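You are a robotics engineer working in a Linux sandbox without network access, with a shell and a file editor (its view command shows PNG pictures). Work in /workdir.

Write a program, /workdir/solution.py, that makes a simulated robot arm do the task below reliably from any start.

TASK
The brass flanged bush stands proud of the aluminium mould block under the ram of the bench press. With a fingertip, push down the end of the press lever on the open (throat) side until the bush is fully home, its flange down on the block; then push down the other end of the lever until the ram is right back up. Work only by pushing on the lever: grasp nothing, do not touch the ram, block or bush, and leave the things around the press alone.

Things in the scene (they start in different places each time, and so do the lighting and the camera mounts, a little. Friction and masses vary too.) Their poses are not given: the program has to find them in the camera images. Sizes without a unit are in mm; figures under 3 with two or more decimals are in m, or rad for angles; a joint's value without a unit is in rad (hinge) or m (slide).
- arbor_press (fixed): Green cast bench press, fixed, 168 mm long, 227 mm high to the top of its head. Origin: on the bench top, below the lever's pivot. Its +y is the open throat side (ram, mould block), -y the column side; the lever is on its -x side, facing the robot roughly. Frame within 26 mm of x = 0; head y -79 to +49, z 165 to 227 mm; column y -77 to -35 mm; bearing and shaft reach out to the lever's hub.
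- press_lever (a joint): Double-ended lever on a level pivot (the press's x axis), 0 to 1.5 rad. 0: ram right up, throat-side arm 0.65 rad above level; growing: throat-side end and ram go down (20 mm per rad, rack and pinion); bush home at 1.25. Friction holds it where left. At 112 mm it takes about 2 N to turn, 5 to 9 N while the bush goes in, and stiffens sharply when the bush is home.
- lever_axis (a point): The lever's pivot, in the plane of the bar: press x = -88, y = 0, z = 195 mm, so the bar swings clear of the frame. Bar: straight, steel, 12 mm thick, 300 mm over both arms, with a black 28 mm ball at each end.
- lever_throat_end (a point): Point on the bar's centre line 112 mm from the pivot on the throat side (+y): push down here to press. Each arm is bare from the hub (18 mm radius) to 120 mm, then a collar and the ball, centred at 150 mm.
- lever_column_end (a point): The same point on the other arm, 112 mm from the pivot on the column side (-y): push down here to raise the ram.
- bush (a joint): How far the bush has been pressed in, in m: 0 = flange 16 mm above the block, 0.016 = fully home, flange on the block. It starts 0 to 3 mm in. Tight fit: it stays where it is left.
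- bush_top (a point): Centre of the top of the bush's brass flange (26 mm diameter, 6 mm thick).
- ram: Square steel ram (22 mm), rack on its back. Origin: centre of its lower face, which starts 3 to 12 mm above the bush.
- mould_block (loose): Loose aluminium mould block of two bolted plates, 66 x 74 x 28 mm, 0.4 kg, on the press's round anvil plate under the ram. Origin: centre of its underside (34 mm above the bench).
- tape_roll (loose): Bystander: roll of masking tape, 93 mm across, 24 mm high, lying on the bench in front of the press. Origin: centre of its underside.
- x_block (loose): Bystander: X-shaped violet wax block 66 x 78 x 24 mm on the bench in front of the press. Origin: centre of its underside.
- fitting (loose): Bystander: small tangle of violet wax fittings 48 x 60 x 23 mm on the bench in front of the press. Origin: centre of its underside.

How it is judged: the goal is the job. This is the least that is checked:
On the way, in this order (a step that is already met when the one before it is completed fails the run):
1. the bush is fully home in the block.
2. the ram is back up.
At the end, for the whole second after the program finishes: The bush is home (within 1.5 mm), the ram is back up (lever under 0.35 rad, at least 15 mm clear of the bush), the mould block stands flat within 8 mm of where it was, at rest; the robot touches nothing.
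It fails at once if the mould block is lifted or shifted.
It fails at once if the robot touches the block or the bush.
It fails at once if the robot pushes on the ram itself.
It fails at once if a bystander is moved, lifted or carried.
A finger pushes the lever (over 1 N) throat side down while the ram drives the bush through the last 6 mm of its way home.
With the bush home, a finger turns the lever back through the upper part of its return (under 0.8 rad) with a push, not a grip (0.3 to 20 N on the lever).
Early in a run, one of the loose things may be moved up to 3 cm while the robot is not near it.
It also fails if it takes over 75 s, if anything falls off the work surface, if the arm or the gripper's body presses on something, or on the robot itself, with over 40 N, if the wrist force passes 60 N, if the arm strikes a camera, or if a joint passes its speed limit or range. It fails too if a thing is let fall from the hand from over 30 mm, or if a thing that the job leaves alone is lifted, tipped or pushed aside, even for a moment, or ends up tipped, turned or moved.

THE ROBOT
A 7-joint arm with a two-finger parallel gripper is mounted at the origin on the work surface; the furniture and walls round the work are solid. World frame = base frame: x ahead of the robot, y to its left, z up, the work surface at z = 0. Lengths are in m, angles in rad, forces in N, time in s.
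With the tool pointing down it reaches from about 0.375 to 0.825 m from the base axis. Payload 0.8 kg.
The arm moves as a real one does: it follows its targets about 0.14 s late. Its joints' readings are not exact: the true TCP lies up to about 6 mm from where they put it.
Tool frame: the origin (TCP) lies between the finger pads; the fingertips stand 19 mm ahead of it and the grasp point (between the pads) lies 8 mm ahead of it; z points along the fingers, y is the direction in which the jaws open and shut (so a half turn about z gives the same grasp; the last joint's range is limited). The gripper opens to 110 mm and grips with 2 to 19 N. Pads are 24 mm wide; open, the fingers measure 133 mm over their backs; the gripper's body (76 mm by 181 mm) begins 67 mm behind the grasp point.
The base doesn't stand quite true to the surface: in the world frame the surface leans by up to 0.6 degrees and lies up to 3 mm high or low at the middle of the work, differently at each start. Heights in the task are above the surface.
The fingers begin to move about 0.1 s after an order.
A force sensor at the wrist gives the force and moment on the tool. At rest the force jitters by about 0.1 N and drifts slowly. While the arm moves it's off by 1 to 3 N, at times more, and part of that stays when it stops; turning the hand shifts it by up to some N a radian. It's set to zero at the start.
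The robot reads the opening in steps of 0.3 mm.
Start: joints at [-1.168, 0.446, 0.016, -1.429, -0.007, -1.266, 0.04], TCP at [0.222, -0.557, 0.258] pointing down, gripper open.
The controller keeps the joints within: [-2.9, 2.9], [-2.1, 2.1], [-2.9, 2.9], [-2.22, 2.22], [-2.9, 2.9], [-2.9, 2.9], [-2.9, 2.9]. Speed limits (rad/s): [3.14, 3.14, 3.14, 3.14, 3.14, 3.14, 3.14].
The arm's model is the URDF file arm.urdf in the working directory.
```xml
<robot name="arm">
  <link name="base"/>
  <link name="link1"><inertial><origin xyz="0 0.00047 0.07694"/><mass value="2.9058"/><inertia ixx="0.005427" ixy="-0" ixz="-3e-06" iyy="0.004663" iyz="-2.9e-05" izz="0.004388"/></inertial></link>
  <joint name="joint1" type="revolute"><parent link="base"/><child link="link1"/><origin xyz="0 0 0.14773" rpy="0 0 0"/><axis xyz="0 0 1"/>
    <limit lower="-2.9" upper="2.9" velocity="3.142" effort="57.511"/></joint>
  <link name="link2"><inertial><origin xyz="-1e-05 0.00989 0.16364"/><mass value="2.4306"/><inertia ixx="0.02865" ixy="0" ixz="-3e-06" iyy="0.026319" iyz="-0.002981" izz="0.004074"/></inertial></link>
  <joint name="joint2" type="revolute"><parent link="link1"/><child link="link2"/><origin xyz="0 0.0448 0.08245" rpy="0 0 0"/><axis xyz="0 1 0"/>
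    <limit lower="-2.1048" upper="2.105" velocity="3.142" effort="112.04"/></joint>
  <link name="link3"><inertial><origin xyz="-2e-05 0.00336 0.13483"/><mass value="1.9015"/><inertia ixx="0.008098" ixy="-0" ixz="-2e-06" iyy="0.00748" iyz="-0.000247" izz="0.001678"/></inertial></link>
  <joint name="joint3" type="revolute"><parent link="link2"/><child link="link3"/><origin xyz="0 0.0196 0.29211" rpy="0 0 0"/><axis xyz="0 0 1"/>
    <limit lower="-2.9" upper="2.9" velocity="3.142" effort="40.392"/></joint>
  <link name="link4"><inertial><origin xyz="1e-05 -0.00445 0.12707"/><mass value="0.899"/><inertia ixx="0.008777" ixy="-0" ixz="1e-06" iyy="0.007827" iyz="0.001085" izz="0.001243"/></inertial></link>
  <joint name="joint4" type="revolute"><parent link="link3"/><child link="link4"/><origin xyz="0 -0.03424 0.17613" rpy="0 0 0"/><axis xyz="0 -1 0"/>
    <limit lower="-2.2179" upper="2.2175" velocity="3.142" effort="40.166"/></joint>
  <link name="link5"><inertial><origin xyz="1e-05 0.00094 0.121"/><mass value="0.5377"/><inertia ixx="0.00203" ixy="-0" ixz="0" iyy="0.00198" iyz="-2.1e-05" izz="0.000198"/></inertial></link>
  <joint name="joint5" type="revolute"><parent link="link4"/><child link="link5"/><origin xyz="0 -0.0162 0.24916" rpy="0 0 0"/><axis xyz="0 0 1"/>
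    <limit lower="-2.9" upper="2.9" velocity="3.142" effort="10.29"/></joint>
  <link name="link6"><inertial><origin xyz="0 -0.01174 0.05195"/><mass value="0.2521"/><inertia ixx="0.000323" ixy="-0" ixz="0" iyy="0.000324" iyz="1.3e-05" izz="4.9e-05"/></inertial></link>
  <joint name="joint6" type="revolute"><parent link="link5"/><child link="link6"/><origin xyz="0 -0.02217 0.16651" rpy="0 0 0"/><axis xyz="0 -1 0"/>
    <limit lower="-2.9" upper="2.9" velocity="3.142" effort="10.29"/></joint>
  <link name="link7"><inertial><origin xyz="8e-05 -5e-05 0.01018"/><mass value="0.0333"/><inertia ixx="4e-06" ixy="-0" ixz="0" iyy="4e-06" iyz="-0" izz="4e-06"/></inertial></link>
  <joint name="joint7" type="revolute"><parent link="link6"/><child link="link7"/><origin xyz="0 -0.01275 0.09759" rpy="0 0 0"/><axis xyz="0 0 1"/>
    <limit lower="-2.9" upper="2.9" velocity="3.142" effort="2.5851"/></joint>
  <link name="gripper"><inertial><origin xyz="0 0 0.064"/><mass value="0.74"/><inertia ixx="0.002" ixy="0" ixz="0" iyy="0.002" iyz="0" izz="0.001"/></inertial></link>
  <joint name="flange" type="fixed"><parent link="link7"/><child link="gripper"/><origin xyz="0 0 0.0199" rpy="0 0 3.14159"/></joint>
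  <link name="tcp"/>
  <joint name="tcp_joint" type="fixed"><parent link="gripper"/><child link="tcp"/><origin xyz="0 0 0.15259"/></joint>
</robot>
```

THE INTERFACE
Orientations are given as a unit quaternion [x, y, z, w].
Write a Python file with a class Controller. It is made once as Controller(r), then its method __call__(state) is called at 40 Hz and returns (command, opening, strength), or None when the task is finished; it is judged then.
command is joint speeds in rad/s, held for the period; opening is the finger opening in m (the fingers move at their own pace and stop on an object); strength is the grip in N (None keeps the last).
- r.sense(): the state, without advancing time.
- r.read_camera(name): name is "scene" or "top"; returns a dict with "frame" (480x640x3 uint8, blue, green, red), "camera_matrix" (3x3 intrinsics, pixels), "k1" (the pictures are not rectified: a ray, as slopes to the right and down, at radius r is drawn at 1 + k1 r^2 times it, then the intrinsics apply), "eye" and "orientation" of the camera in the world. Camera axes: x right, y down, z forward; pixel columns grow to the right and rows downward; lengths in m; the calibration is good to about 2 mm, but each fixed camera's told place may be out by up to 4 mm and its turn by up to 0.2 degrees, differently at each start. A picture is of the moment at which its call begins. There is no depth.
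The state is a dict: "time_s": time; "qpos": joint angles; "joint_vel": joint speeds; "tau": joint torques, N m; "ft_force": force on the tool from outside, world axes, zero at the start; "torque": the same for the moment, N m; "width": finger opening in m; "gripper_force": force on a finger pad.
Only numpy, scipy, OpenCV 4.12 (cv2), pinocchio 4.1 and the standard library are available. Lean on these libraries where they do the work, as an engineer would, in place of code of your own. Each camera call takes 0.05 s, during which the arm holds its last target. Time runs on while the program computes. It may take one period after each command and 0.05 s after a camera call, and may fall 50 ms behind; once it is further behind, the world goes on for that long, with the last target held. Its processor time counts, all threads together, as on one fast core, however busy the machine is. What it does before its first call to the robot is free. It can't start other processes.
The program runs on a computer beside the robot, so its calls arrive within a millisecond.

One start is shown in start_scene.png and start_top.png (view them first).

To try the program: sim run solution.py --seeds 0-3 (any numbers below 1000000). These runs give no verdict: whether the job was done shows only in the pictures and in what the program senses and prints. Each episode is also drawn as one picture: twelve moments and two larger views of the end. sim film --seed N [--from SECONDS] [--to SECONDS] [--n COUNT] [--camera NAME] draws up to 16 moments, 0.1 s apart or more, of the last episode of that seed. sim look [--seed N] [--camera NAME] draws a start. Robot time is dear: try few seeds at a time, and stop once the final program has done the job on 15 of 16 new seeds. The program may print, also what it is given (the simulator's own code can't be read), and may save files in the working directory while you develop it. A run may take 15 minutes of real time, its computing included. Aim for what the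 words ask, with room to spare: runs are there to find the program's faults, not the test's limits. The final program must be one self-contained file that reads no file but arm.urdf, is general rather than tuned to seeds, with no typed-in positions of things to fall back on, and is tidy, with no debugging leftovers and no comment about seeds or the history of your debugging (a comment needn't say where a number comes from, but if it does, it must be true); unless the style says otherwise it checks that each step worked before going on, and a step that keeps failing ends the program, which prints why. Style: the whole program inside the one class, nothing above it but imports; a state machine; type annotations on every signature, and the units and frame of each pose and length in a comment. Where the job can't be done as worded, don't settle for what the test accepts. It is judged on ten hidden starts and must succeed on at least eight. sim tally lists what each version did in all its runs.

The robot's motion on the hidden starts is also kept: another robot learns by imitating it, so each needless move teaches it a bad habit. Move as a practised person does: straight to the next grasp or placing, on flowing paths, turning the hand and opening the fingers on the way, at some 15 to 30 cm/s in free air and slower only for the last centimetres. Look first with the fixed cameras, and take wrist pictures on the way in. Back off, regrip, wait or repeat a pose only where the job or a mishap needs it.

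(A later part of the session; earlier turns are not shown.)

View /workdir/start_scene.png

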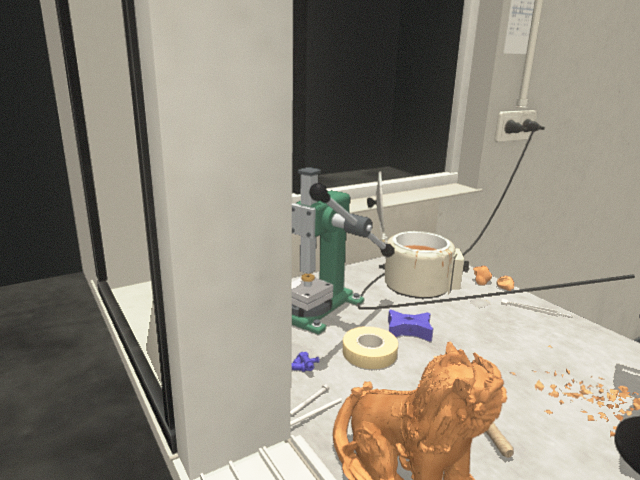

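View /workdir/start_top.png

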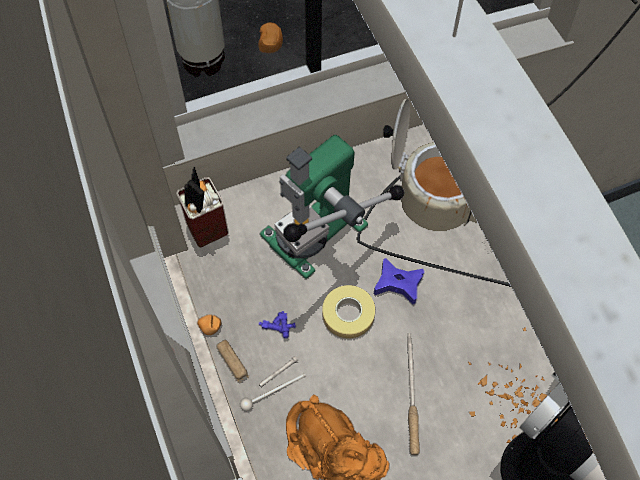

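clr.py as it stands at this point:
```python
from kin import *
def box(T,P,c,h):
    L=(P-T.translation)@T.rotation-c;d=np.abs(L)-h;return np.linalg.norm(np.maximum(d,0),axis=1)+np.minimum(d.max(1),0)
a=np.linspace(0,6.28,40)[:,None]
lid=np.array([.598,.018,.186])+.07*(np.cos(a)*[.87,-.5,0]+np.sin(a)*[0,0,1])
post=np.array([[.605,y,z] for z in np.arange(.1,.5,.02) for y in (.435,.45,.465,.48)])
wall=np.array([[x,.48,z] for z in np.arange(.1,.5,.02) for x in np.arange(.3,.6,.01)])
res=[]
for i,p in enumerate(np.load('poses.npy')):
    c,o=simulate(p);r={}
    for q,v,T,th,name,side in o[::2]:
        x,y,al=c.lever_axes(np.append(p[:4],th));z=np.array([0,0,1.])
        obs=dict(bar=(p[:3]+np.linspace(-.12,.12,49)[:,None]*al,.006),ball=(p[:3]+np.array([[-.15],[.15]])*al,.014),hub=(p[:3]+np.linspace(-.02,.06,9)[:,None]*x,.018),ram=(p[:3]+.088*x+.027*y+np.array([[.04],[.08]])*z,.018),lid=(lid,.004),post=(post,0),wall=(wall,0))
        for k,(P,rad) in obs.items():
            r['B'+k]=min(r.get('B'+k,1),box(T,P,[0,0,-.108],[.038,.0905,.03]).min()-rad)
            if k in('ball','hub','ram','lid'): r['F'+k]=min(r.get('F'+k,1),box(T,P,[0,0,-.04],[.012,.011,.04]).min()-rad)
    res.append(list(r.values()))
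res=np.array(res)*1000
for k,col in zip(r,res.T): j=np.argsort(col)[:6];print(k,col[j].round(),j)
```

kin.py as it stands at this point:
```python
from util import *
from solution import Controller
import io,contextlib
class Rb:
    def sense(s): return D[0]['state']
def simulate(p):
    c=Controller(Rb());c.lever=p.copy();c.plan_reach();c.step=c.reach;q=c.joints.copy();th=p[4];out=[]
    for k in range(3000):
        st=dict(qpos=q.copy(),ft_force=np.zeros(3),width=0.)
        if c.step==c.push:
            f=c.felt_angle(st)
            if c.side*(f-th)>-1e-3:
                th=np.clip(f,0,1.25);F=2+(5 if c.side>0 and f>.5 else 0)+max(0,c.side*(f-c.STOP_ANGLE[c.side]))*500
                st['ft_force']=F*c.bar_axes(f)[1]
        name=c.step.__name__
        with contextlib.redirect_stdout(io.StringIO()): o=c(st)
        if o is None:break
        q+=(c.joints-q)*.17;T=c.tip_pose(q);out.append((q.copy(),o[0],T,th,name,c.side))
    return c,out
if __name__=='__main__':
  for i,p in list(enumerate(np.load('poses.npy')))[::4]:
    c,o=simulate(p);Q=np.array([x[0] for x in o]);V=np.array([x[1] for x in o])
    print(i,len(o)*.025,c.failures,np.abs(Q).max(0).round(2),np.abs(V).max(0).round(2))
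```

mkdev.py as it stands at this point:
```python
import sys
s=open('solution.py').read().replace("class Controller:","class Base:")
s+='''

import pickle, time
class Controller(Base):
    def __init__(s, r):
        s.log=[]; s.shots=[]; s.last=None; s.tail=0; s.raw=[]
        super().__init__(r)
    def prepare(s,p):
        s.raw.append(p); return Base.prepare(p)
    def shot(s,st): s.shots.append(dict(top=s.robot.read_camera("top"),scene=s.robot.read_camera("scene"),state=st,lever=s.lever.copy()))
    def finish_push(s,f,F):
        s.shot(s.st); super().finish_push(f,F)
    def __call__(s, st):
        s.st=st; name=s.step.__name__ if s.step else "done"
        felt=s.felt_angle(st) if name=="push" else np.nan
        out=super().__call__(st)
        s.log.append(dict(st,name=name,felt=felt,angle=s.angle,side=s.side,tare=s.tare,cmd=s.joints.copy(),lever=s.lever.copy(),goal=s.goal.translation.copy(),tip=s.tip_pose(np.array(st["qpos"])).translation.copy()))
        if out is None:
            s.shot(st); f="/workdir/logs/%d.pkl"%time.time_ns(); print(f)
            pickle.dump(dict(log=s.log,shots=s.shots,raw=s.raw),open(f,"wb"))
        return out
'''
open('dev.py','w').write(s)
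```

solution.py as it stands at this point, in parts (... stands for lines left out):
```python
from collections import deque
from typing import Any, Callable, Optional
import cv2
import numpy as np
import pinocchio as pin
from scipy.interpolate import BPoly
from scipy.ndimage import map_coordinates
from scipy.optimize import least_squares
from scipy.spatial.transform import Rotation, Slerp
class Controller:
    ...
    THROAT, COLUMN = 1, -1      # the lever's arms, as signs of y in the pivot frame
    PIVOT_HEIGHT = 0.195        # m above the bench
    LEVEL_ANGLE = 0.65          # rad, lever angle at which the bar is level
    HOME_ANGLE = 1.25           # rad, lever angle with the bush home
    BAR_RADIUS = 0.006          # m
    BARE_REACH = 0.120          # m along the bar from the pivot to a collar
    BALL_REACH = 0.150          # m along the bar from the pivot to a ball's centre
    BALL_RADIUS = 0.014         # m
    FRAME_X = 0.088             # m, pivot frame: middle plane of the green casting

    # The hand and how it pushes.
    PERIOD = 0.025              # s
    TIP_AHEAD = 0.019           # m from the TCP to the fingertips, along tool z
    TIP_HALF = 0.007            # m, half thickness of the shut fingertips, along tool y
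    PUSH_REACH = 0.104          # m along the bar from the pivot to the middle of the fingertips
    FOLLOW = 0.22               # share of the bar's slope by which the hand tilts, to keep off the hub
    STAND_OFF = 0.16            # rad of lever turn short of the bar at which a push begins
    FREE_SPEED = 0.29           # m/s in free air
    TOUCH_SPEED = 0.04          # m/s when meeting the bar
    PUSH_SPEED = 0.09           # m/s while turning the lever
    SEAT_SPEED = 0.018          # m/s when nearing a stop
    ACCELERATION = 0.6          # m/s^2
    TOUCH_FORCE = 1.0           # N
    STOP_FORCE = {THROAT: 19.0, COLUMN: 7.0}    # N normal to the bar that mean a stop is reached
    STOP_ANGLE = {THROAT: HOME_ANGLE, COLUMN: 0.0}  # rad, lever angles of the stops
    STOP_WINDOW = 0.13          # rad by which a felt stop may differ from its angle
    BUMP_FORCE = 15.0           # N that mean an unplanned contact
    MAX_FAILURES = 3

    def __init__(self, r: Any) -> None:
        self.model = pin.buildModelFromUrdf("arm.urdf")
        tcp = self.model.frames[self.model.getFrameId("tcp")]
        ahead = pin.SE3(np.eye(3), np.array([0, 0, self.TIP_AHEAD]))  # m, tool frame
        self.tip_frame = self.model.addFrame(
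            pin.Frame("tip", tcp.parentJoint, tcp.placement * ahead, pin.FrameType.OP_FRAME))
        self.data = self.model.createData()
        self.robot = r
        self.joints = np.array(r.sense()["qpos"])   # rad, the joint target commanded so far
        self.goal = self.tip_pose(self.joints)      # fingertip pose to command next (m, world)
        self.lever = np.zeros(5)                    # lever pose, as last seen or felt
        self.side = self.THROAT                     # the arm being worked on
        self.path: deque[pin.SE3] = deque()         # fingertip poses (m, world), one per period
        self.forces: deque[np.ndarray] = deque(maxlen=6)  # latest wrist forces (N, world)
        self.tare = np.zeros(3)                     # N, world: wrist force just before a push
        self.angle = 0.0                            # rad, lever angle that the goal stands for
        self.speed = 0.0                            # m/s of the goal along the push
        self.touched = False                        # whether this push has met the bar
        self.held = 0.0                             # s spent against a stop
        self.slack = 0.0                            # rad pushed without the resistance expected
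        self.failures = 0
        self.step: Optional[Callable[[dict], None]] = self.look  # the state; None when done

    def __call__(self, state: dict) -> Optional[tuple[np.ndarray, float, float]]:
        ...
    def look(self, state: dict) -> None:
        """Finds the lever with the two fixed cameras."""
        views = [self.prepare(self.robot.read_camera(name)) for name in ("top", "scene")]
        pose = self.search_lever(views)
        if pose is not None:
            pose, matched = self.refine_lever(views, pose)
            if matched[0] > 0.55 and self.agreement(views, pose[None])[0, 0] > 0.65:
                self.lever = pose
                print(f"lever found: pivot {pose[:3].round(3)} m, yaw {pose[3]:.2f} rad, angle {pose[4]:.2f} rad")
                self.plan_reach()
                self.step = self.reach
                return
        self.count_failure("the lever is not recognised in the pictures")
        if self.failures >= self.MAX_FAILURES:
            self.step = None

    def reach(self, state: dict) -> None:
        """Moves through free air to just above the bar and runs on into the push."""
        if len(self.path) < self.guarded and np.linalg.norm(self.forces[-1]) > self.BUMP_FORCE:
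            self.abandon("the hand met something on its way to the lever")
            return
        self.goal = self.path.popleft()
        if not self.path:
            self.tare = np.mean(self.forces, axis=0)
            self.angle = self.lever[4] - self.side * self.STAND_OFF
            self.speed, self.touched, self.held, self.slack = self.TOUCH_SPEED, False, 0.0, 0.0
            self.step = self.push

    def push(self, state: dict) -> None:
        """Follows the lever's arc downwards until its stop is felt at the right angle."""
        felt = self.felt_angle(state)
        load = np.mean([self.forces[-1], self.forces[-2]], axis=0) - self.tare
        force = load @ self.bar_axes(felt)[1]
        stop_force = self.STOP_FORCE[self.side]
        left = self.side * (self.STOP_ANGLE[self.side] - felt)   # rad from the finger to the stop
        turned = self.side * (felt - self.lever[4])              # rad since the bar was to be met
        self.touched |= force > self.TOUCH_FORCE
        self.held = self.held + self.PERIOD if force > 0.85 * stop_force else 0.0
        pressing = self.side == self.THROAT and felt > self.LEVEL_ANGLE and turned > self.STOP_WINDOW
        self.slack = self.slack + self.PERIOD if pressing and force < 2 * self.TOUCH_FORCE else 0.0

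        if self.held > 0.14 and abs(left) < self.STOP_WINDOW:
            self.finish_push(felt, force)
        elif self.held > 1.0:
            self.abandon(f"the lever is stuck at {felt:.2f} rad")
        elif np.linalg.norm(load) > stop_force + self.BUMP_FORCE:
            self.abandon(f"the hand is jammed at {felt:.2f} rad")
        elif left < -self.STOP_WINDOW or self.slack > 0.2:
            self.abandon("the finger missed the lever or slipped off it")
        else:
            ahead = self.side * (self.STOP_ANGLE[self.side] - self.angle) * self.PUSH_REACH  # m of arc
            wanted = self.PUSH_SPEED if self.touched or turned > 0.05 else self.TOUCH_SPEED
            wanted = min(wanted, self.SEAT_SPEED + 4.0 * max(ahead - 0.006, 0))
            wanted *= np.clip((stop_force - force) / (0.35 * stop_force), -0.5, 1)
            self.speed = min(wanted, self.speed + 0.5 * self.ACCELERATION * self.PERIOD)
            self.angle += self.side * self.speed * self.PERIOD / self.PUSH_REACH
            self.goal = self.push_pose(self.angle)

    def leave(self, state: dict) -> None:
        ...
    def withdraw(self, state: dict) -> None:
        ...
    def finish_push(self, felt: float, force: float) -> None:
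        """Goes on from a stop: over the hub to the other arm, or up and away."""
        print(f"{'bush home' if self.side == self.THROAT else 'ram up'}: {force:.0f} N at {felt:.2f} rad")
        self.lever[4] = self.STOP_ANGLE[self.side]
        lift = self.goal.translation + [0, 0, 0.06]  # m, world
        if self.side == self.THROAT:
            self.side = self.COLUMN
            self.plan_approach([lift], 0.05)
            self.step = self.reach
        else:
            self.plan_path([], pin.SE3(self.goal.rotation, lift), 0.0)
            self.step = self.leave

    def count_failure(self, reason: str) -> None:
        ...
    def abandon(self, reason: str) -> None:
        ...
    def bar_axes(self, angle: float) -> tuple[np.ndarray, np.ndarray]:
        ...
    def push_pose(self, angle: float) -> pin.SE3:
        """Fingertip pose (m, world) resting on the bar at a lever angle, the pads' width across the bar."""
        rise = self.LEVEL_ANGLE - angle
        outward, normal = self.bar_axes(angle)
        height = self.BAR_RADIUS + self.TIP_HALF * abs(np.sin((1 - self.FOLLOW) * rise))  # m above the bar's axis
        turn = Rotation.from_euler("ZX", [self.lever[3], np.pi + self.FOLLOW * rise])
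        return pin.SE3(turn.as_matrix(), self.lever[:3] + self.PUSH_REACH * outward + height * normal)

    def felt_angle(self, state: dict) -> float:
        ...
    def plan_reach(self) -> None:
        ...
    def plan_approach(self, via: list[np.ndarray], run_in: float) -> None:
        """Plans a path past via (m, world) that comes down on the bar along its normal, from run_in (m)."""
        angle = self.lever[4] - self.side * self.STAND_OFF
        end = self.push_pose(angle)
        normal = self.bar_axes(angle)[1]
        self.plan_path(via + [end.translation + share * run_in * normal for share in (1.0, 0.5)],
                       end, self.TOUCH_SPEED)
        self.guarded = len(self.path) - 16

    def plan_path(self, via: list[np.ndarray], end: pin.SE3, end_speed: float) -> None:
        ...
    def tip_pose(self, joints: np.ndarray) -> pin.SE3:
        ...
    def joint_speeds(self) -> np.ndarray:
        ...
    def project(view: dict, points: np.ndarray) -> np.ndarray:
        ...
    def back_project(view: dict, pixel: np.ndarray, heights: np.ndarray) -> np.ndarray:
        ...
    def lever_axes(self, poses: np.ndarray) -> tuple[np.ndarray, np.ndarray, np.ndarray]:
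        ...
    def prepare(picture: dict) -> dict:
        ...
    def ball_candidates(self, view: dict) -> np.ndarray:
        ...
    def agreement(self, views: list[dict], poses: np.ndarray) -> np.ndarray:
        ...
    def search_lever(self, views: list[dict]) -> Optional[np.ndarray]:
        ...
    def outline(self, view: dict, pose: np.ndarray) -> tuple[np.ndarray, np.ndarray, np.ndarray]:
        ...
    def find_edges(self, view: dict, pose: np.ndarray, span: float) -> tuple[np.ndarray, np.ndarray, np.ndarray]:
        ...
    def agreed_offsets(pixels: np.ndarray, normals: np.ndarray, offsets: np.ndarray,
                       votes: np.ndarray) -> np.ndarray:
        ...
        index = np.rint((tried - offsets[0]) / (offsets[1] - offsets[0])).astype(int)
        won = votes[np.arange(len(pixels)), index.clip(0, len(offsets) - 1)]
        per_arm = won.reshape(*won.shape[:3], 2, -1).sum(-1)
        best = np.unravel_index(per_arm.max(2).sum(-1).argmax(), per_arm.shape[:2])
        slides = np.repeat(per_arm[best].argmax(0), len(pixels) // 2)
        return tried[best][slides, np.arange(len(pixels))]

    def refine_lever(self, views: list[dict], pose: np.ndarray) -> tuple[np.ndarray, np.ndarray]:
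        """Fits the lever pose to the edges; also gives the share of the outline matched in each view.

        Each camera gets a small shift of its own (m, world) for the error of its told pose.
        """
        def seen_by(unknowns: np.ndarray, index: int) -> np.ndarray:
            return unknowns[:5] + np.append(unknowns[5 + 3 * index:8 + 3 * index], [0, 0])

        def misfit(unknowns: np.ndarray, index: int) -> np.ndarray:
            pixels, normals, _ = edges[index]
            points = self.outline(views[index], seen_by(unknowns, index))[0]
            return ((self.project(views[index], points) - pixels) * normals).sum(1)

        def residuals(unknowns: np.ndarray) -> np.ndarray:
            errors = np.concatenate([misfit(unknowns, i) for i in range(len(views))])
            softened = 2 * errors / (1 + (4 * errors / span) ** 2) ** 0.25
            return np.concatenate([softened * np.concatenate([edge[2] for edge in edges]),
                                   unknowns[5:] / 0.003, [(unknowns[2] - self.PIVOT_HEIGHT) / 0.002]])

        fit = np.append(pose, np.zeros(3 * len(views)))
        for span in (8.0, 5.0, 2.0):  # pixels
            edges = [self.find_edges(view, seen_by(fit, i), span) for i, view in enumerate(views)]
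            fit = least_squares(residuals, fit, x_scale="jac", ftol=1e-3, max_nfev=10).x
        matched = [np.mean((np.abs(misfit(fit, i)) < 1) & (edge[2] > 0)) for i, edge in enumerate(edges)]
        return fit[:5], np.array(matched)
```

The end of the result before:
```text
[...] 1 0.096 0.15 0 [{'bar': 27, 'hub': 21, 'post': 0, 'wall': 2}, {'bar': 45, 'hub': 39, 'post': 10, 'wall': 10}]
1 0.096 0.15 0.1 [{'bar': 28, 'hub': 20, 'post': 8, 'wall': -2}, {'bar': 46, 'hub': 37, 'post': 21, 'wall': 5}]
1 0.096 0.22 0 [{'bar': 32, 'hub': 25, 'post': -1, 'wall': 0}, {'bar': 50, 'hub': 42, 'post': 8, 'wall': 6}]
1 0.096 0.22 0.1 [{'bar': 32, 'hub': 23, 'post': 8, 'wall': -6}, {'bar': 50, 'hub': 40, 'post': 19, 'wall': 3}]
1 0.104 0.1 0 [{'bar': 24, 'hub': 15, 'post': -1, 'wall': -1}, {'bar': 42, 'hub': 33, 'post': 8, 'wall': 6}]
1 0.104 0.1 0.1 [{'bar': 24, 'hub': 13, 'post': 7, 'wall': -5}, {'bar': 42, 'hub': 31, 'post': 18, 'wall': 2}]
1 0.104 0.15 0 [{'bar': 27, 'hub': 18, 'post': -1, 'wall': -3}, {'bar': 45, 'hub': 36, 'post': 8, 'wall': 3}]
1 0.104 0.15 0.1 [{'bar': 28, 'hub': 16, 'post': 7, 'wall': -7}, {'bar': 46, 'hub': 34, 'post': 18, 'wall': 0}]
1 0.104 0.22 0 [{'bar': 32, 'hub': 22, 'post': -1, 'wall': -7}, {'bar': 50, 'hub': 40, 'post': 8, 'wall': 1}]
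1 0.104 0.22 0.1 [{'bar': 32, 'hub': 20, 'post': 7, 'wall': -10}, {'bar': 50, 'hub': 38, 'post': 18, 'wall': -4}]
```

```bash
cd /workdir; python - <<'E'
s=open('solution.py').read()
def rep(a,b):
    global s
    assert a in s,a
    s=s.replace(a,b)
a=s.index("    PUSH_REACH =");b=s.index("    MAX_FAILURES")
s=s[:a]+'''    # m along the bar from the pivot to the middle of the fingertips: far enough out to
    # push lightly, far enough in to keep the hand's wide body off the press's surroundings.
    PUSH_REACH = {THROAT: 0.097, COLUMN: 0.086}
    FOLLOW = 0.09               # share of the bar's slope by which the hand tilts, to keep off the hub
    LEAN = 0.11                 # rad by which the hand leans away from the casting
    STAND_OFF = 0.15            # rad of lever turn short of the bar at which a push begins
    FREE_SPEED = 0.29           # m/s in free air
    TOUCH_SPEED = 0.05          # m/s when meeting the bar
    PUSH_SPEED = 0.09           # m/s while turning the lever
    SEAT_SPEED = 0.014          # m/s when nearing a stop
    ACCELERATION = 0.6          # m/s^2
    TOUCH_FORCE = 2.0           # N normal to the bar that mean contact
    STOP_FORCE = {THROAT: 22.0, COLUMN: 10.0}       # N normal to the bar to lean on each stop with
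    STOP_ANGLE = {THROAT: HOME_ANGLE, COLUMN: 0.0}  # rad, lever angles of the stops
    STOP_WINDOW = 0.15          # rad by which a felt stop may differ from its angle
    BUMP_FORCE = 15.0           # N of extra force that mean an unplanned contact
'''+s[b:]
rep("""        self.slack = 0.0                            # rad pushed without the resistance expected
""","""        self.slack = 0.0                            # s spent pressing without resistance
        self.least_force = np.inf                   # N, lowest wrist force on the present path
""")
rep("""        if len(self.path) < self.guarded and np.linalg.norm(self.forces[-1]) > self.BUMP_FORCE:
""","""        force = np.linalg.norm(state["ft_force"])
        self.least_force = min(self.least_force, force)
        if force > self.least_force + self.BUMP_FORCE:
""")
rep("        self.guarded = len(self.path) - 16\n","        self.least_force = np.inf\n")
rep("force < 2 * self.TOUCH_FORCE","force < self.TOUCH_FORCE")
rep("self.held > 0.14","self.held > 0.07")
rep("""            ahead = self.side * (self.STOP_ANGLE[self.side] - self.angle) * self.PUSH_REACH  # m of arc
""","""            radius = self.PUSH_REACH[self.side]
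""")
rep("4.0 * max(ahead - 0.006, 0)","2.6 * max(left * radius - 0.007, 0)")
rep("self.PERIOD / self.PUSH_REACH","self.PERIOD / radius")
rep("""Rotation.from_euler("ZX", [self.lever[3], np.pi + self.FOLLOW * rise])""","""Rotation.from_euler("ZYX", [self.lever[3], -self.LEAN, np.pi + self.FOLLOW * rise])""")
rep("self.PUSH_REACH * outward","self.PUSH_REACH[self.side] * outward")
rep("self.plan_approach([lift], 0.05)","self.plan_approach([(self.goal.translation + lift) / 2, lift], 0.05)")
open('solution.py','w').write(s)
s=open('mkdev.py').read()
rep("""    def finish_push(s,f,F):
        s.shot(s.st); super().finish_push(f,F)
""","")
open('mkdev.py','w').write(s)
E
sed -i 's/^lid=.*/lid=np.array([.598,.02,.186])+.065*(np.cos(a)*[.82,-.57,0]+np.sin(a)*[0,0,1])/; s/poses.npy/poses0.npy/' clr.py; python clr.py; python mkdev.py; for s in 28 41 19 50; do sim run dev.py --seeds $s; done
```

```text
seed 28: stopped at 4.24 s: the program stopped with an error, or used up its computing time (4.24 s, 0.19 s of it while the program computed)
  peaks (forces smoothed over 0.04 s; joint_speed as a share of its limit): {'wrist_N': 0.59, 'joint_speed': 0.19}
  printed:
    Traceback (most recent call last):
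      File "/workdir/dev.py", line 446, in __call__
        felt=s.felt_angle(st) if name=="push" else np.nan
             ~~~~~~~~~~~~^^^^
      File "/workdir/dev.py", line 213, in felt_angle
        return self.angle - self.side * np.arctan2(lag @ normal, self.PUSH_REACH + lag @ outward)
                                                                 ~~~~~~~~~~~~~~~~^~~~~~~~~~~~~~~
    TypeError: unsupported operand type(s) for +: 'dict' and 'float'
    lever found: pivot [0.496 0.289 0.194] m, yaw -0.37 rad, angle 0.15 rad
seed 28 drawn, picture: /workdir/pics/film_6_28.png
1 run
seed 41: stopped at 3.88 s: the program stopped with an error, or used up its computing time (3.88 s, 0.15 s of it while the program computed)
  peaks (forces smoothed over 0.04 s; joint_speed as a share of its limit): {'wrist_N': 0.56, 'joint_speed': 0.19}
  printed:
    Traceback (most recent call last):
      File "/workdir/dev.py", line 446, in __call__
        felt=s.felt_angle(st) if name=="push" else np.nan
             ~~~~~~~~~~~~^^^^
      File "/workdir/dev.py", line 213, in felt_angle
        return self.angle - self.side * np.arctan2(lag @ normal, self.PUSH_REACH + lag @ outward)
                                                                 ~~~~~~~~~~~~~~~~^~~~~~~~~~~~~~~
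    TypeError: unsupported operand type(s) for +: 'dict' and 'float'
    lever found: pivot [0.505 0.215 0.193] m, yaw 0.27 rad, angle 0.11 rad
seed 41 drawn, picture: /workdir/pics/film_7_41.png
1 run
seed 19: stopped at 4.12 s: the program stopped with an error, or used up its computing time (4.12 s, 0.14 s of it while the program computed)
  peaks (forces smoothed over 0.04 s; joint_speed as a share of its limit): {'wrist_N': 0.55, 'joint_speed': 0.2}
  printed:
    Traceback (most recent call last):
      File "/workdir/dev.py", line 446, in __call__
        felt=s.felt_angle(st) if name=="push" else np.nan
             ~~~~~~~~~~~~^^^^
      File "/workdir/dev.py", line 213, in felt_angle
        return self.angle - self.side * np.arctan2(lag @ normal, self.PUSH_REACH + lag @ outward)
                                                                 ~~~~~~~~~~~~~~~~^~~~~~~~~~~~~~~
    TypeError: unsupported operand type(s) for +: 'dict' and 'float'
    lever found: pivot [0.472 0.291 0.193] m, yaw -0.35 rad, angle 0.08 rad
seed 19 drawn, picture: /workdir/pics/film_8_19.png
1 run
seed 50: ran (2.21 s, 0.46 s of it while the program computed)
  peaks (forces smoothed over 0.04 s; joint_speed as a share of its limit): {'wrist_N': 0.08, 'joint_speed': 0.01}
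  printed:
    trying again: the lever is not recognised in the pictures
    trying again: the lever is not recognised in the pictures
    giving up: the lever is not recognised in the pictures
    /workdir/logs/1799218361903993463.pkl
seed 50 drawn, picture: /workdir/pics/film_9_50.png
1 run
Traceback (most recent call last):
  File "/workdir/clr.py", line 10, in <module>
    c,o=simulate(p);r={}
        ~~~~~~~~^^^
  File "/workdir/kin.py", line 11, in simulate
    f=c.felt_angle(st)
  File "/workdir/solution.py", line 213, in felt_angle
    return self.angle - self.side * np.arctan2(lag @ normal, self.PUSH_REACH + lag @ outward)
                                                             ~~~~~~~~~~~~~~~~^~~~~~~~~~~~~~~
TypeError: unsupported operand type(s) for +: 'dict' and 'float'
```

```bash
cd /workdir; sed -i 's/self.PUSH_REACH + lag/self.PUSH_REACH[self.side] + lag/' solution.py; python clr.py; cat > t50.py <<'E'
from kin import *
L=pickle.load(open('logs/1799218361903993463.pkl','rb'));c=Controller(Rb())
for k in (0,2,4):
    v=[c.prepare(x) for x in L['raw'][k:k+2]];cand=c.ball_candidates(v[0]);p0=c.search_lever(v);p,m=c.refine_lever(v,p0)
    print(cand.tolist(),p0,p,m,c.agreement(v,np.array([p0,p,[.492,.214,.192,.385,.117]])))
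ims=[]
for vv,(x,y) in zip(v,((200,100),(230,130))):
    im=cv2.resize(vv['frame'][y:y+200,x:x+240],None,fx=4,fy=4)
    for q in c.project(vv,c.outline(vv,p)[0]): cv2.circle(im,tuple(((q-[x,y]+.5)*4).astype(int)),2,(0,0,255),-1)
    if not ims:
        for q in cand: cv2.circle(im,tuple(((q-[x,y]+.5)*4).astype(int)),4,(0,255,255),1)
    ims.append(im)
cv2.imwrite('z.png',np.hstack(ims))
E
python t50.py
```

View /workdir/z.png

```text
Bbar [17. 17. 17. 17. 17. 17.] [43 17 14 60 41  9]
Bball [38. 38. 38. 38. 38. 38.] [19 11 52  0 63 21]
Fball [24. 24. 24. 24. 24. 24.] [29  9  8  5 16 55]
Bhub [13. 13. 13. 13. 13. 13.] [61  7 54 24 51  4]
Fhub [23. 24. 24. 24. 24. 24.] [43 17 14 60 56  9]
Bram [41. 41. 41. 41. 41. 41.] [43 17 56 44 14 26]
Fram [43. 47. 47. 48. 48. 49.] [11  4 15 21 28 40]
Blid [-4. -1. -0.  1.  2.  3.] [14 50 31  9 41 45]
Flid [21. 24. 28. 31. 34. 36.] [43 46 56 17 14  9]
Bpost [ 9. 18. 22. 23. 30. 33.] [28 15  4 40 52 21]
Bwall [ 0.  1.  7. 11. 11. 12.] [28 19 15 58 53  7]
[[364, 197], [304, 67], [255, 250], [191, 204], [379, 133], [289, 250], [189, 187], [203, 73], [184, 99], [199, 245], [309, 175], [383, 217], [321, 289], [305, 197]] [0.48397029 0.21575051 0.195      0.36       0.12      ] [0.49688291 0.21159624 0.19160868 0.38271918 0.10770584] [0.93939394 0.8030303 ] [[0.94424587 0.59443064 0.93488213]
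 [0.80693431 0.90330306 0.8949021 ]]
[[363, 197], [304, 67], [255, 250], [191, 204], [379, 133], [289, 250], [189, 187], [204, 73], [184, 99], [199, 244], [309, 175], [383, 217], [321, 289], [305, 197]] [0.48465491 0.21737767 0.195      0.36       0.12      ] [0.49703141 0.211464   0.19156882 0.3816644  0.10792053] [0.87878788 0.81818182] [[0.92045051 0.58985043 0.93329248]
 [0.83142062 0.90016159 0.89454728]]
[[363, 196], [304, 67], [255, 250], [189, 203], [379, 133], [289, 250], [189, 187], [203, 73], [184, 99], [199, 244], [309, 175], [383, 217], [321, 289], [305, 197]] [0.48647746 0.21653444 0.195      0.36       0.12      ] [0.4967167  0.21155704 0.19178058 0.38255449 0.10733205] [0.87878788 0.81818182] [[0.92499998 0.60502426 0.93476108]
 [0.84554534 0.90102458 0.89261676]]
```

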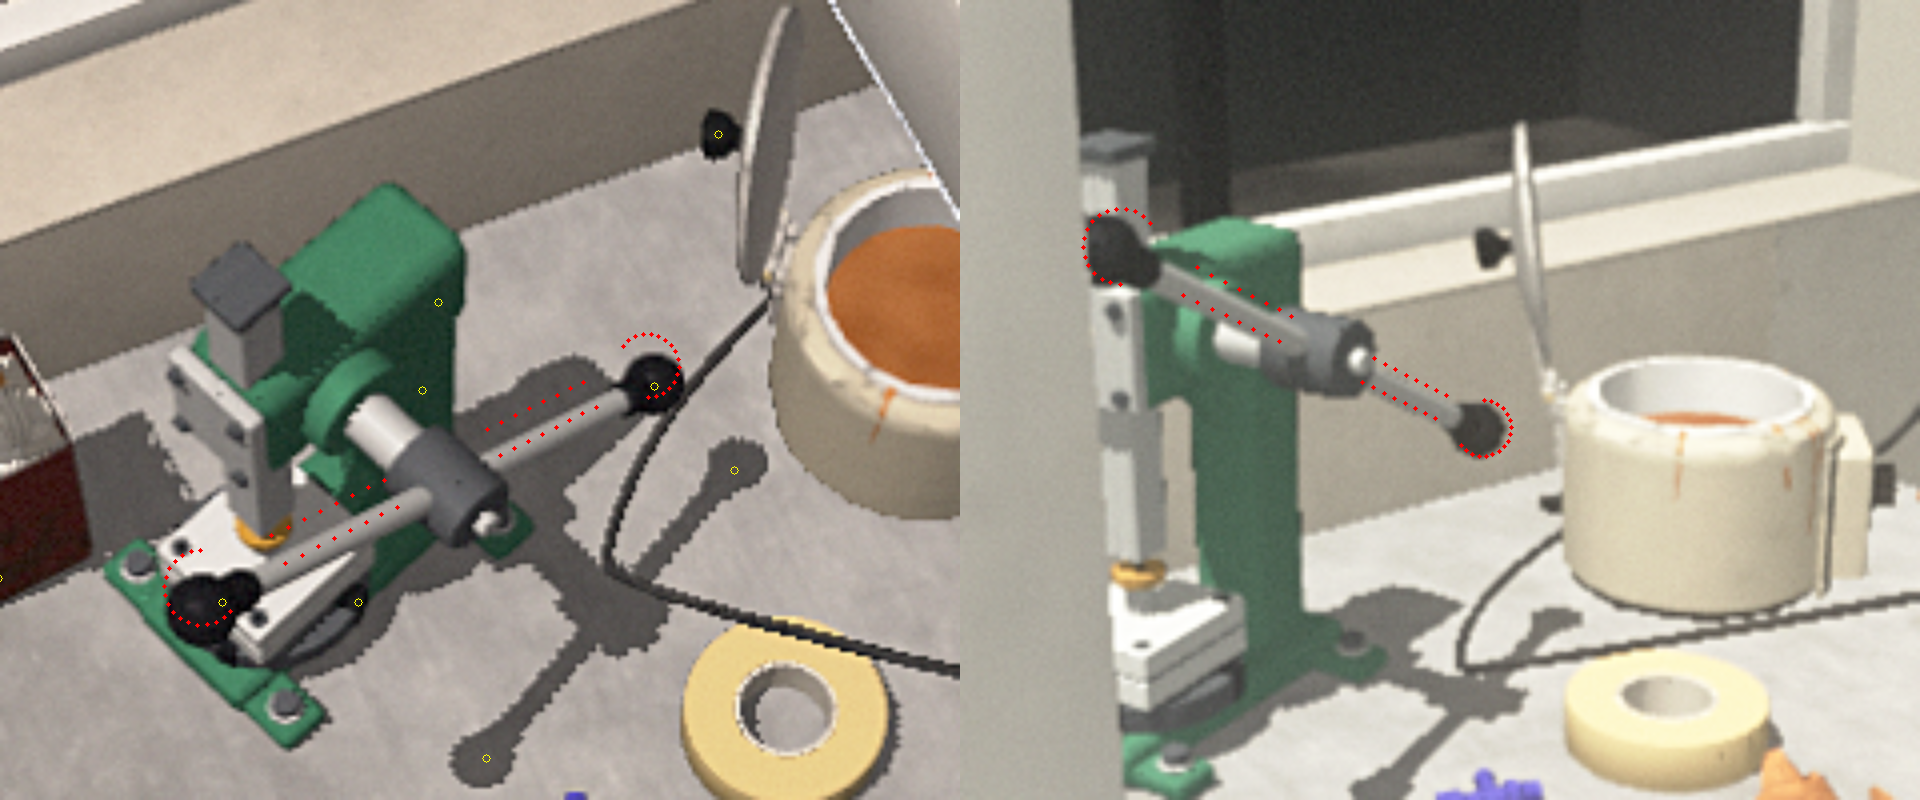

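```bash
cd /workdir; python - <<'E'
s=open('solution.py').read()
a=s.index("    def refine_lever")
s=s[:a]+'''    def refine_lever(self, views: list[dict], pose: np.ndarray) -> tuple[np.ndarray, float]:
        """Fits the lever pose to the edges; also gives the fit's quality (0..1) in the first view.

        Each view has four unknowns of its own: a shift across and along its line of sight (m),
        for the error of the camera's told pose, and a bias of the balls' rims (pixels).
        """
        def seen_by(unknowns: np.ndarray, index: int) -> np.ndarray:
            shift = sight_frames[index] @ unknowns[5:].reshape(-1, 4)[index, :3]  # m, world
            return unknowns[:5] + np.append(shift, [0, 0])

        def misfit(unknowns: np.ndarray, index: int) -> np.ndarray:
            pixels, normals, _ = edges[index]
            points, _, on_ball = self.outline(views[index], seen_by(unknowns, index))
            bias = on_ball * unknowns[5:].reshape(-1, 4)[index, 3]
            return ((self.project(views[index], points) - pixels) * normals).sum(1) + bias

        def residuals(unknowns: np.ndarray) -> np.ndarray:
            errors = np.concatenate([misfit(unknowns, i) for i in range(len(views))])
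            softened = 2 * errors / (1 + (4 * errors / span) ** 2) ** 0.25
            return np.concatenate([softened * np.concatenate([edge[2] for edge in edges]),
                                   unknowns[5:] / np.tile([0.003, 0.003, 0.012, 0.5], len(views)),
                                   [(unknowns[2] - self.PIVOT_HEIGHT) / 0.002]])

        sight_frames = [Rotation.align_vectors([pose[:3] - view["eye"]], [[0, 0, 1]])[0].as_matrix()
                        for view in views]
        fit = np.append(pose, np.zeros(4 * len(views)))
        for span in (8.0, 5.0, 2.0):  # pixels
            edges = [self.find_edges(view, seen_by(fit, i), span) for i, view in enumerate(views)]
            fit = least_squares(residuals, fit, x_scale="jac", ftol=1e-3, max_nfev=10).x
        matched = np.mean((np.abs(misfit(fit, 0)) < 1) & (edges[0][2] > 0))
        return fit[:5], min(matched, self.agreement(views[:1], seen_by(fit, 0)[None])[0, 0])
'''
s=s.replace("pose, matched = self.refine","pose, quality = self.refine").replace("if matched[0] > 0.55 and self.agreement(views, pose[None])[0, 0] > 0.65:","if quality > 0.6:")
open('solution.py','w').write(s)
E
cat > tv2.py <<'E'
from kin import *
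import solution
ls=solution.least_squares;last=[0]
def spy(*a,**k): r=ls(*a,**k);last[0]=r.x;return r
solution.least_squares=spy
c=Controller(Rb());L=pickle.load(open('looks.pkl','rb'));r=pickle.load(open('logs/1799218361903993463.pkl','rb'))['raw'];P0=np.load('poses0.npy')
for i,d in enumerate(L+D+[dict(top=r[0],scene=r[1])]):
    v=[c.prepare(d[n]) for n in('top','scene')];p,m=c.refine_lever(v,c.search_lever(v))
    print(i,p.round(3),round(m,2),(last[0][5:]*([1000,1000,1000,1]*2)).round(1))
E
OPENBLAS_NUM_THREADS=1 python tv2.py
```

```text
0 [ 0.486  0.228  0.195 -0.391  0.156] 0.95 [ 0.4  2.4  0.4 -0.4 -1.5 -1.9 -3.5 -0.5]
1 [0.476 0.224 0.197 0.366 0.153] 0.93 [  0.6   5.3 -22.1  -0.5  -3.9  -3.7  -8.   -0.7]
2 [ 0.461  0.228  0.194 -0.331  0.092] 0.95 [ 0.2  1.5 17.4 -0.5  1.  -2.5  0.1 -0.8]
3 [0.446 0.187 0.195 0.07  0.219] 0.94 [ 1.6  3.7 -0.8 -0.6 -1.7 -3.8  9.  -0.8]
4 [ 0.5    0.245  0.196 -0.328  0.248] 0.86 [ -0.3   5.9 -21.3  -0.5  -3.1  -4.6 -12.9  -0.7]
5 [ 0.483  0.257  0.197 -0.157 -0.008] 0.95 [ 1.8  4.7 -2.8 -0.7 -5.7 -2.5 -4.5 -0.8]
6 [ 0.468  0.212  0.196 -0.092  0.195] 0.89 [ 0.7  4.7 -7.1 -0.6 -2.6 -3.9 -6.6 -0.6]
7 [ 0.481  0.272  0.195 -0.213  0.233] 0.94 [ -1.3   3.4 -11.1  -0.4   0.6  -3.8  -8.7  -0.5]
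8 [0.461 0.24  0.194 0.218 0.03 ] 0.97 [ 0.4  4.2 22.5 -0.5 -0.1 -4.9 -6.1 -0.7]
9 [ 0.487  0.178  0.197  0.234 -0.019] 0.92 [  1.1   5.4 -30.2  -0.7  -5.3  -2.9  -8.6  -0.5]
10 [ 0.494  0.214  0.195 -0.268  0.114] 0.88 [ 1.1  3.7  8.8 -0.5 -2.7 -3.  -5.7 -0.6]
11 [ 0.458  0.25   0.196 -0.344  0.214] 0.98 [ -1.3   1.7 -39.   -0.5   0.3  -1.5  -0.6  -0.4]
12 [ 0.49   0.237  0.196 -0.063  0.049] 0.89 [ 1.4  3.4 -0.3 -0.5 -4.4 -1.6 -5.7 -0.6]
13 [ 0.492  0.265  0.197 -0.176  0.255] 0.95 [ -0.2   4.8 -22.5  -0.4  -3.5  -3.3 -11.2  -0.6]
14 [0.493 0.177 0.196 0.284 0.124] 0.91 [  1.6   5.6 -31.2  -0.5  -3.4  -4.6   9.2  -0.4]
15 [ 0.488  0.277  0.196 -0.358  0.126] 0.88 [ -0.5   5.6 -25.2  -0.2  -2.7  -4.5  -8.8  -0.8]
16 [ 0.474  0.223  0.193 -0.139  0.029] 0.98 [ 0.5  0.7 28.3 -0.6  1.1 -1.7  0.8 -0.7]
17 [0.47  0.163 0.196 0.291 0.194] 0.93 [  1.5   4.  -10.9  -0.4  -2.9  -3.1   1.5  -0.7]
18 [ 0.466  0.265  0.195 -0.327  0.132] 0.98 [ 0.8  3.8  9.9 -0.5 -2.2 -3.2 -4.6 -0.6]
19 [ 0.47   0.287  0.194 -0.349  0.093] 0.98 [ 0.5  1.4 12.3 -0.5 -0.2 -1.6  2.3 -0.6]
20 [0.453 0.209 0.196 0.044 0.171] 0.97 [  1.    4.  -24.1  -0.6  -3.3  -2.7   1.2  -0.5]
21 [ 0.487  0.255  0.193 -0.334  0.297] 0.94 [-1.3  2.8 13.2 -0.5  2.7 -4.4 -8.6 -0.6]
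22 [0.458 0.181 0.196 0.135 0.013] 0.94 [ -0.5   3.1   4.8  -0.6  -2.2  -1.7 -29.   -0.5]
23 [ 0.487  0.257  0.194 -0.313  0.217] 0.94 [ 0.   1.4 18.3 -0.6  1.6 -2.6  2.  -0.6]
24 [0.46  0.207 0.196 0.015 0.207] 0.97 [  0.3   3.8 -19.6  -0.6  -2.   -3.   -4.   -0.6]
25 [ 0.451  0.18   0.195 -0.108  0.032] 0.98 [ 1.1  1.6 17.4 -0.5 -1.4 -1.5 -2.4 -0.8]
26 [0.467 0.176 0.195 0.185 0.145] 0.93 [  2.    7.4 -32.1  -0.6  -2.2  -7.6  18.5  -0.6]
27 [ 0.476  0.212  0.196 -0.13   0.074] 0.98 [ 1.2  4.3  3.4 -0.7 -3.2 -3.3 -6.6 -0.7]
28 [ 0.495  0.282  0.195 -0.38   0.158] 0.92 [ -1.3   6.   -1.6  -0.5   0.1  -6.4 -13.2  -0.7]
29 [ 0.445  0.233  0.195 -0.182  0.005] 0.97 [ 0.4  3.7 -2.  -0.6 -1.4 -3.5 -3.2 -0.6]
30 [0.453 0.203 0.194 0.068 0.105] 0.96 [ 0.5  3.4  6.8 -0.6  0.  -4.1  0.5 -0.6]
31 [ 0.494  0.211  0.195  0.162 -0.016] 0.95 [ -0.5   2.8 -10.2  -0.7   0.1  -3.   -3.6  -0.3]
32 [ 0.498  0.211  0.196 -0.278  0.271] 0.98 [ 1.   1.4  4.5 -0.6 -2.6 -0.4 -3.1 -0.6]
33 [ 0.466  0.241  0.195 -0.18   0.051] 0.98 [ -0.5   5.1 -17.8  -0.5  -1.3  -4.7  -8.6  -0.6]
34 [0.443 0.242 0.196 0.131 0.153] 0.95 [ -0.1   2.3 -12.5  -0.4  -1.7  -1.4  -8.3  -0.2]
35 [0.465 0.179 0.195 0.366 0.223] 0.9 [  1.7   5.9 -21.6  -0.4  -2.3  -5.7  10.9  -0.8]
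36 [ 0.454  0.217  0.195 -0.088  0.076] 0.97 [ 0.2  1.   5.8 -0.5 -0.3 -1.  -3.  -0.7]
37 [0.48  0.216 0.194 0.17  0.043] 0.96 [-0.5  3.3 -0.7 -0.6  2.1 -4.8  3.4 -0.4]
38 [0.468 0.185 0.195 0.107 0.128] 0.92 [ -0.6   7.3 -29.7  -0.6  -1.2  -7.  -14.4  -0.7]
39 [ 0.47   0.236  0.194 -0.158  0.291] 0.98 [-0.2  2.7  6.6 -0.4  0.4 -3.2 -4.4 -0.7]
40 [ 0.49   0.265  0.197 -0.336  0.16 ] 0.88 [  0.5   4.2 -21.6  -0.3  -4.5  -2.2  -7.7  -0.5]
41 [0.5   0.214 0.192 0.248 0.111] 0.92 [ 2.6  4.9 10.5 -0.3  1.7 -7.4 42.1 -0.5]
42 [0.485 0.199 0.196 0.153 0.039] 0.96 [  0.4   4.8 -15.4  -0.6  -2.5  -3.9  -7.2  -0.7]
43 [0.478 0.151 0.197 0.288 0.108] 0.92 [ 2.1  3.2 -9.8 -0.6 -5.1 -1.  -2.6 -0.6]
44 [0.453 0.164 0.196 0.379 0.196] 0.92 [  0.3   3.5 -10.   -0.6  -3.3  -1.7 -19.2  -0.4]
45 [0.471 0.204 0.198 0.277 0.074] 0.85 [ -6.5   2.2 -56.1  -0.6   0.5   0.  -73.    0.1]
46 [0.495 0.168 0.195 0.081 0.152] 0.95 [ 2.5  3.4 13.7 -0.5 -3.4 -2.6  3.8 -0.5]
47 [ 0.49   0.268  0.195 -0.317  0.158] 0.94 [ -1.4   4.2 -13.6  -0.5   0.5  -4.6  -9.4  -0.6]
48 [0.461 0.21  0.196 0.162 0.216] 0.94 [ 1.8  3.1  8.1 -0.7 -3.8 -1.7 -3.8 -0.7]
49 [0.465 0.217 0.194 0.08  0.163] 0.98 [ 0.7  0.9 24.6 -0.4 -0.2 -1.3 -1.8 -0.5]
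50 [0.487 0.214 0.194 0.385 0.12 ] 0.83 [ -1.2   4.4   3.7  -0.6   1.3  -5.3 -16.3  -0.6]
51 [ 0.496  0.218  0.195 -0.219  0.119] 0.92 [-0.   4.7 -5.  -0.6 -1.4 -4.3 -9.7 -0.6]
52 [ 0.482  0.255  0.195 -0.392  0.067] 0.89 [ 0.9  3.9 10.7 -0.5 -1.7 -3.7 -0.3 -0.4]
53 [ 0.492  0.272  0.195 -0.127  0.18 ] 0.97 [ 0.5  4.8  5.2 -0.5 -2.9 -3.9 -9.4 -0.7]
54 [ 0.474  0.272  0.195 -0.182  0.044] 0.82 [ 0.2  3.8  7.8 -0.3 -1.2 -3.6 -5.7 -0.7]
55 [ 0.49   0.267  0.194 -0.234  0.021] 0.95 [-0.3  4.4 14.5 -0.4 -0.  -4.9 -9.2 -0.7]
56 [0.477 0.155 0.194 0.194 0.154] 0.93 [  1.6   5.7 -10.   -0.6  -1.3  -6.2   7.5  -0.7]
57 [ 0.479  0.225  0.197 -0.116  0.065] 0.95 [  1.1   4.3 -22.7  -0.7  -4.4  -2.4  -2.5  -0.2]
58 [ 0.459  0.27   0.193 -0.23   0.163] 0.92 [ -1.7   4.5  10.9  -0.1   2.4  -6.  -12.8  -0.7]
59 [ 0.473  0.255  0.194 -0.099  0.028] 0.97 [ 0.4  2.1 11.7 -0.4 -0.1 -2.4  0.1 -0.7]
60 [0.474 0.234 0.195 0.355 0.158] 0.93 [ 0.2 -0.   2.7 -0.4 -0.3  0.2 -0.1 -0.7]
61 [ 0.463  0.23   0.194 -0.324  0.071] 0.97 [-1.6  0.5 -4.3 -0.5  3.4 -2.2 -0.3 -0.8]
62 [0.446 0.189 0.194 0.07  0.221] 0.95 [-0.6 -2.   3.2 -0.5  2.   1.   3.7 -0.7]
63 [ 0.486  0.228  0.195 -0.389  0.155] 0.94 [ 0.5  2.4  0.5 -0.3 -1.4 -2.  -3.3 -0.5]
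64 [0.489 0.216 0.194 0.378 0.108] 0.8 [ 0.4 -2.8 -5.3 -0.6  2.4  1.6 24.5 -0.5]
```

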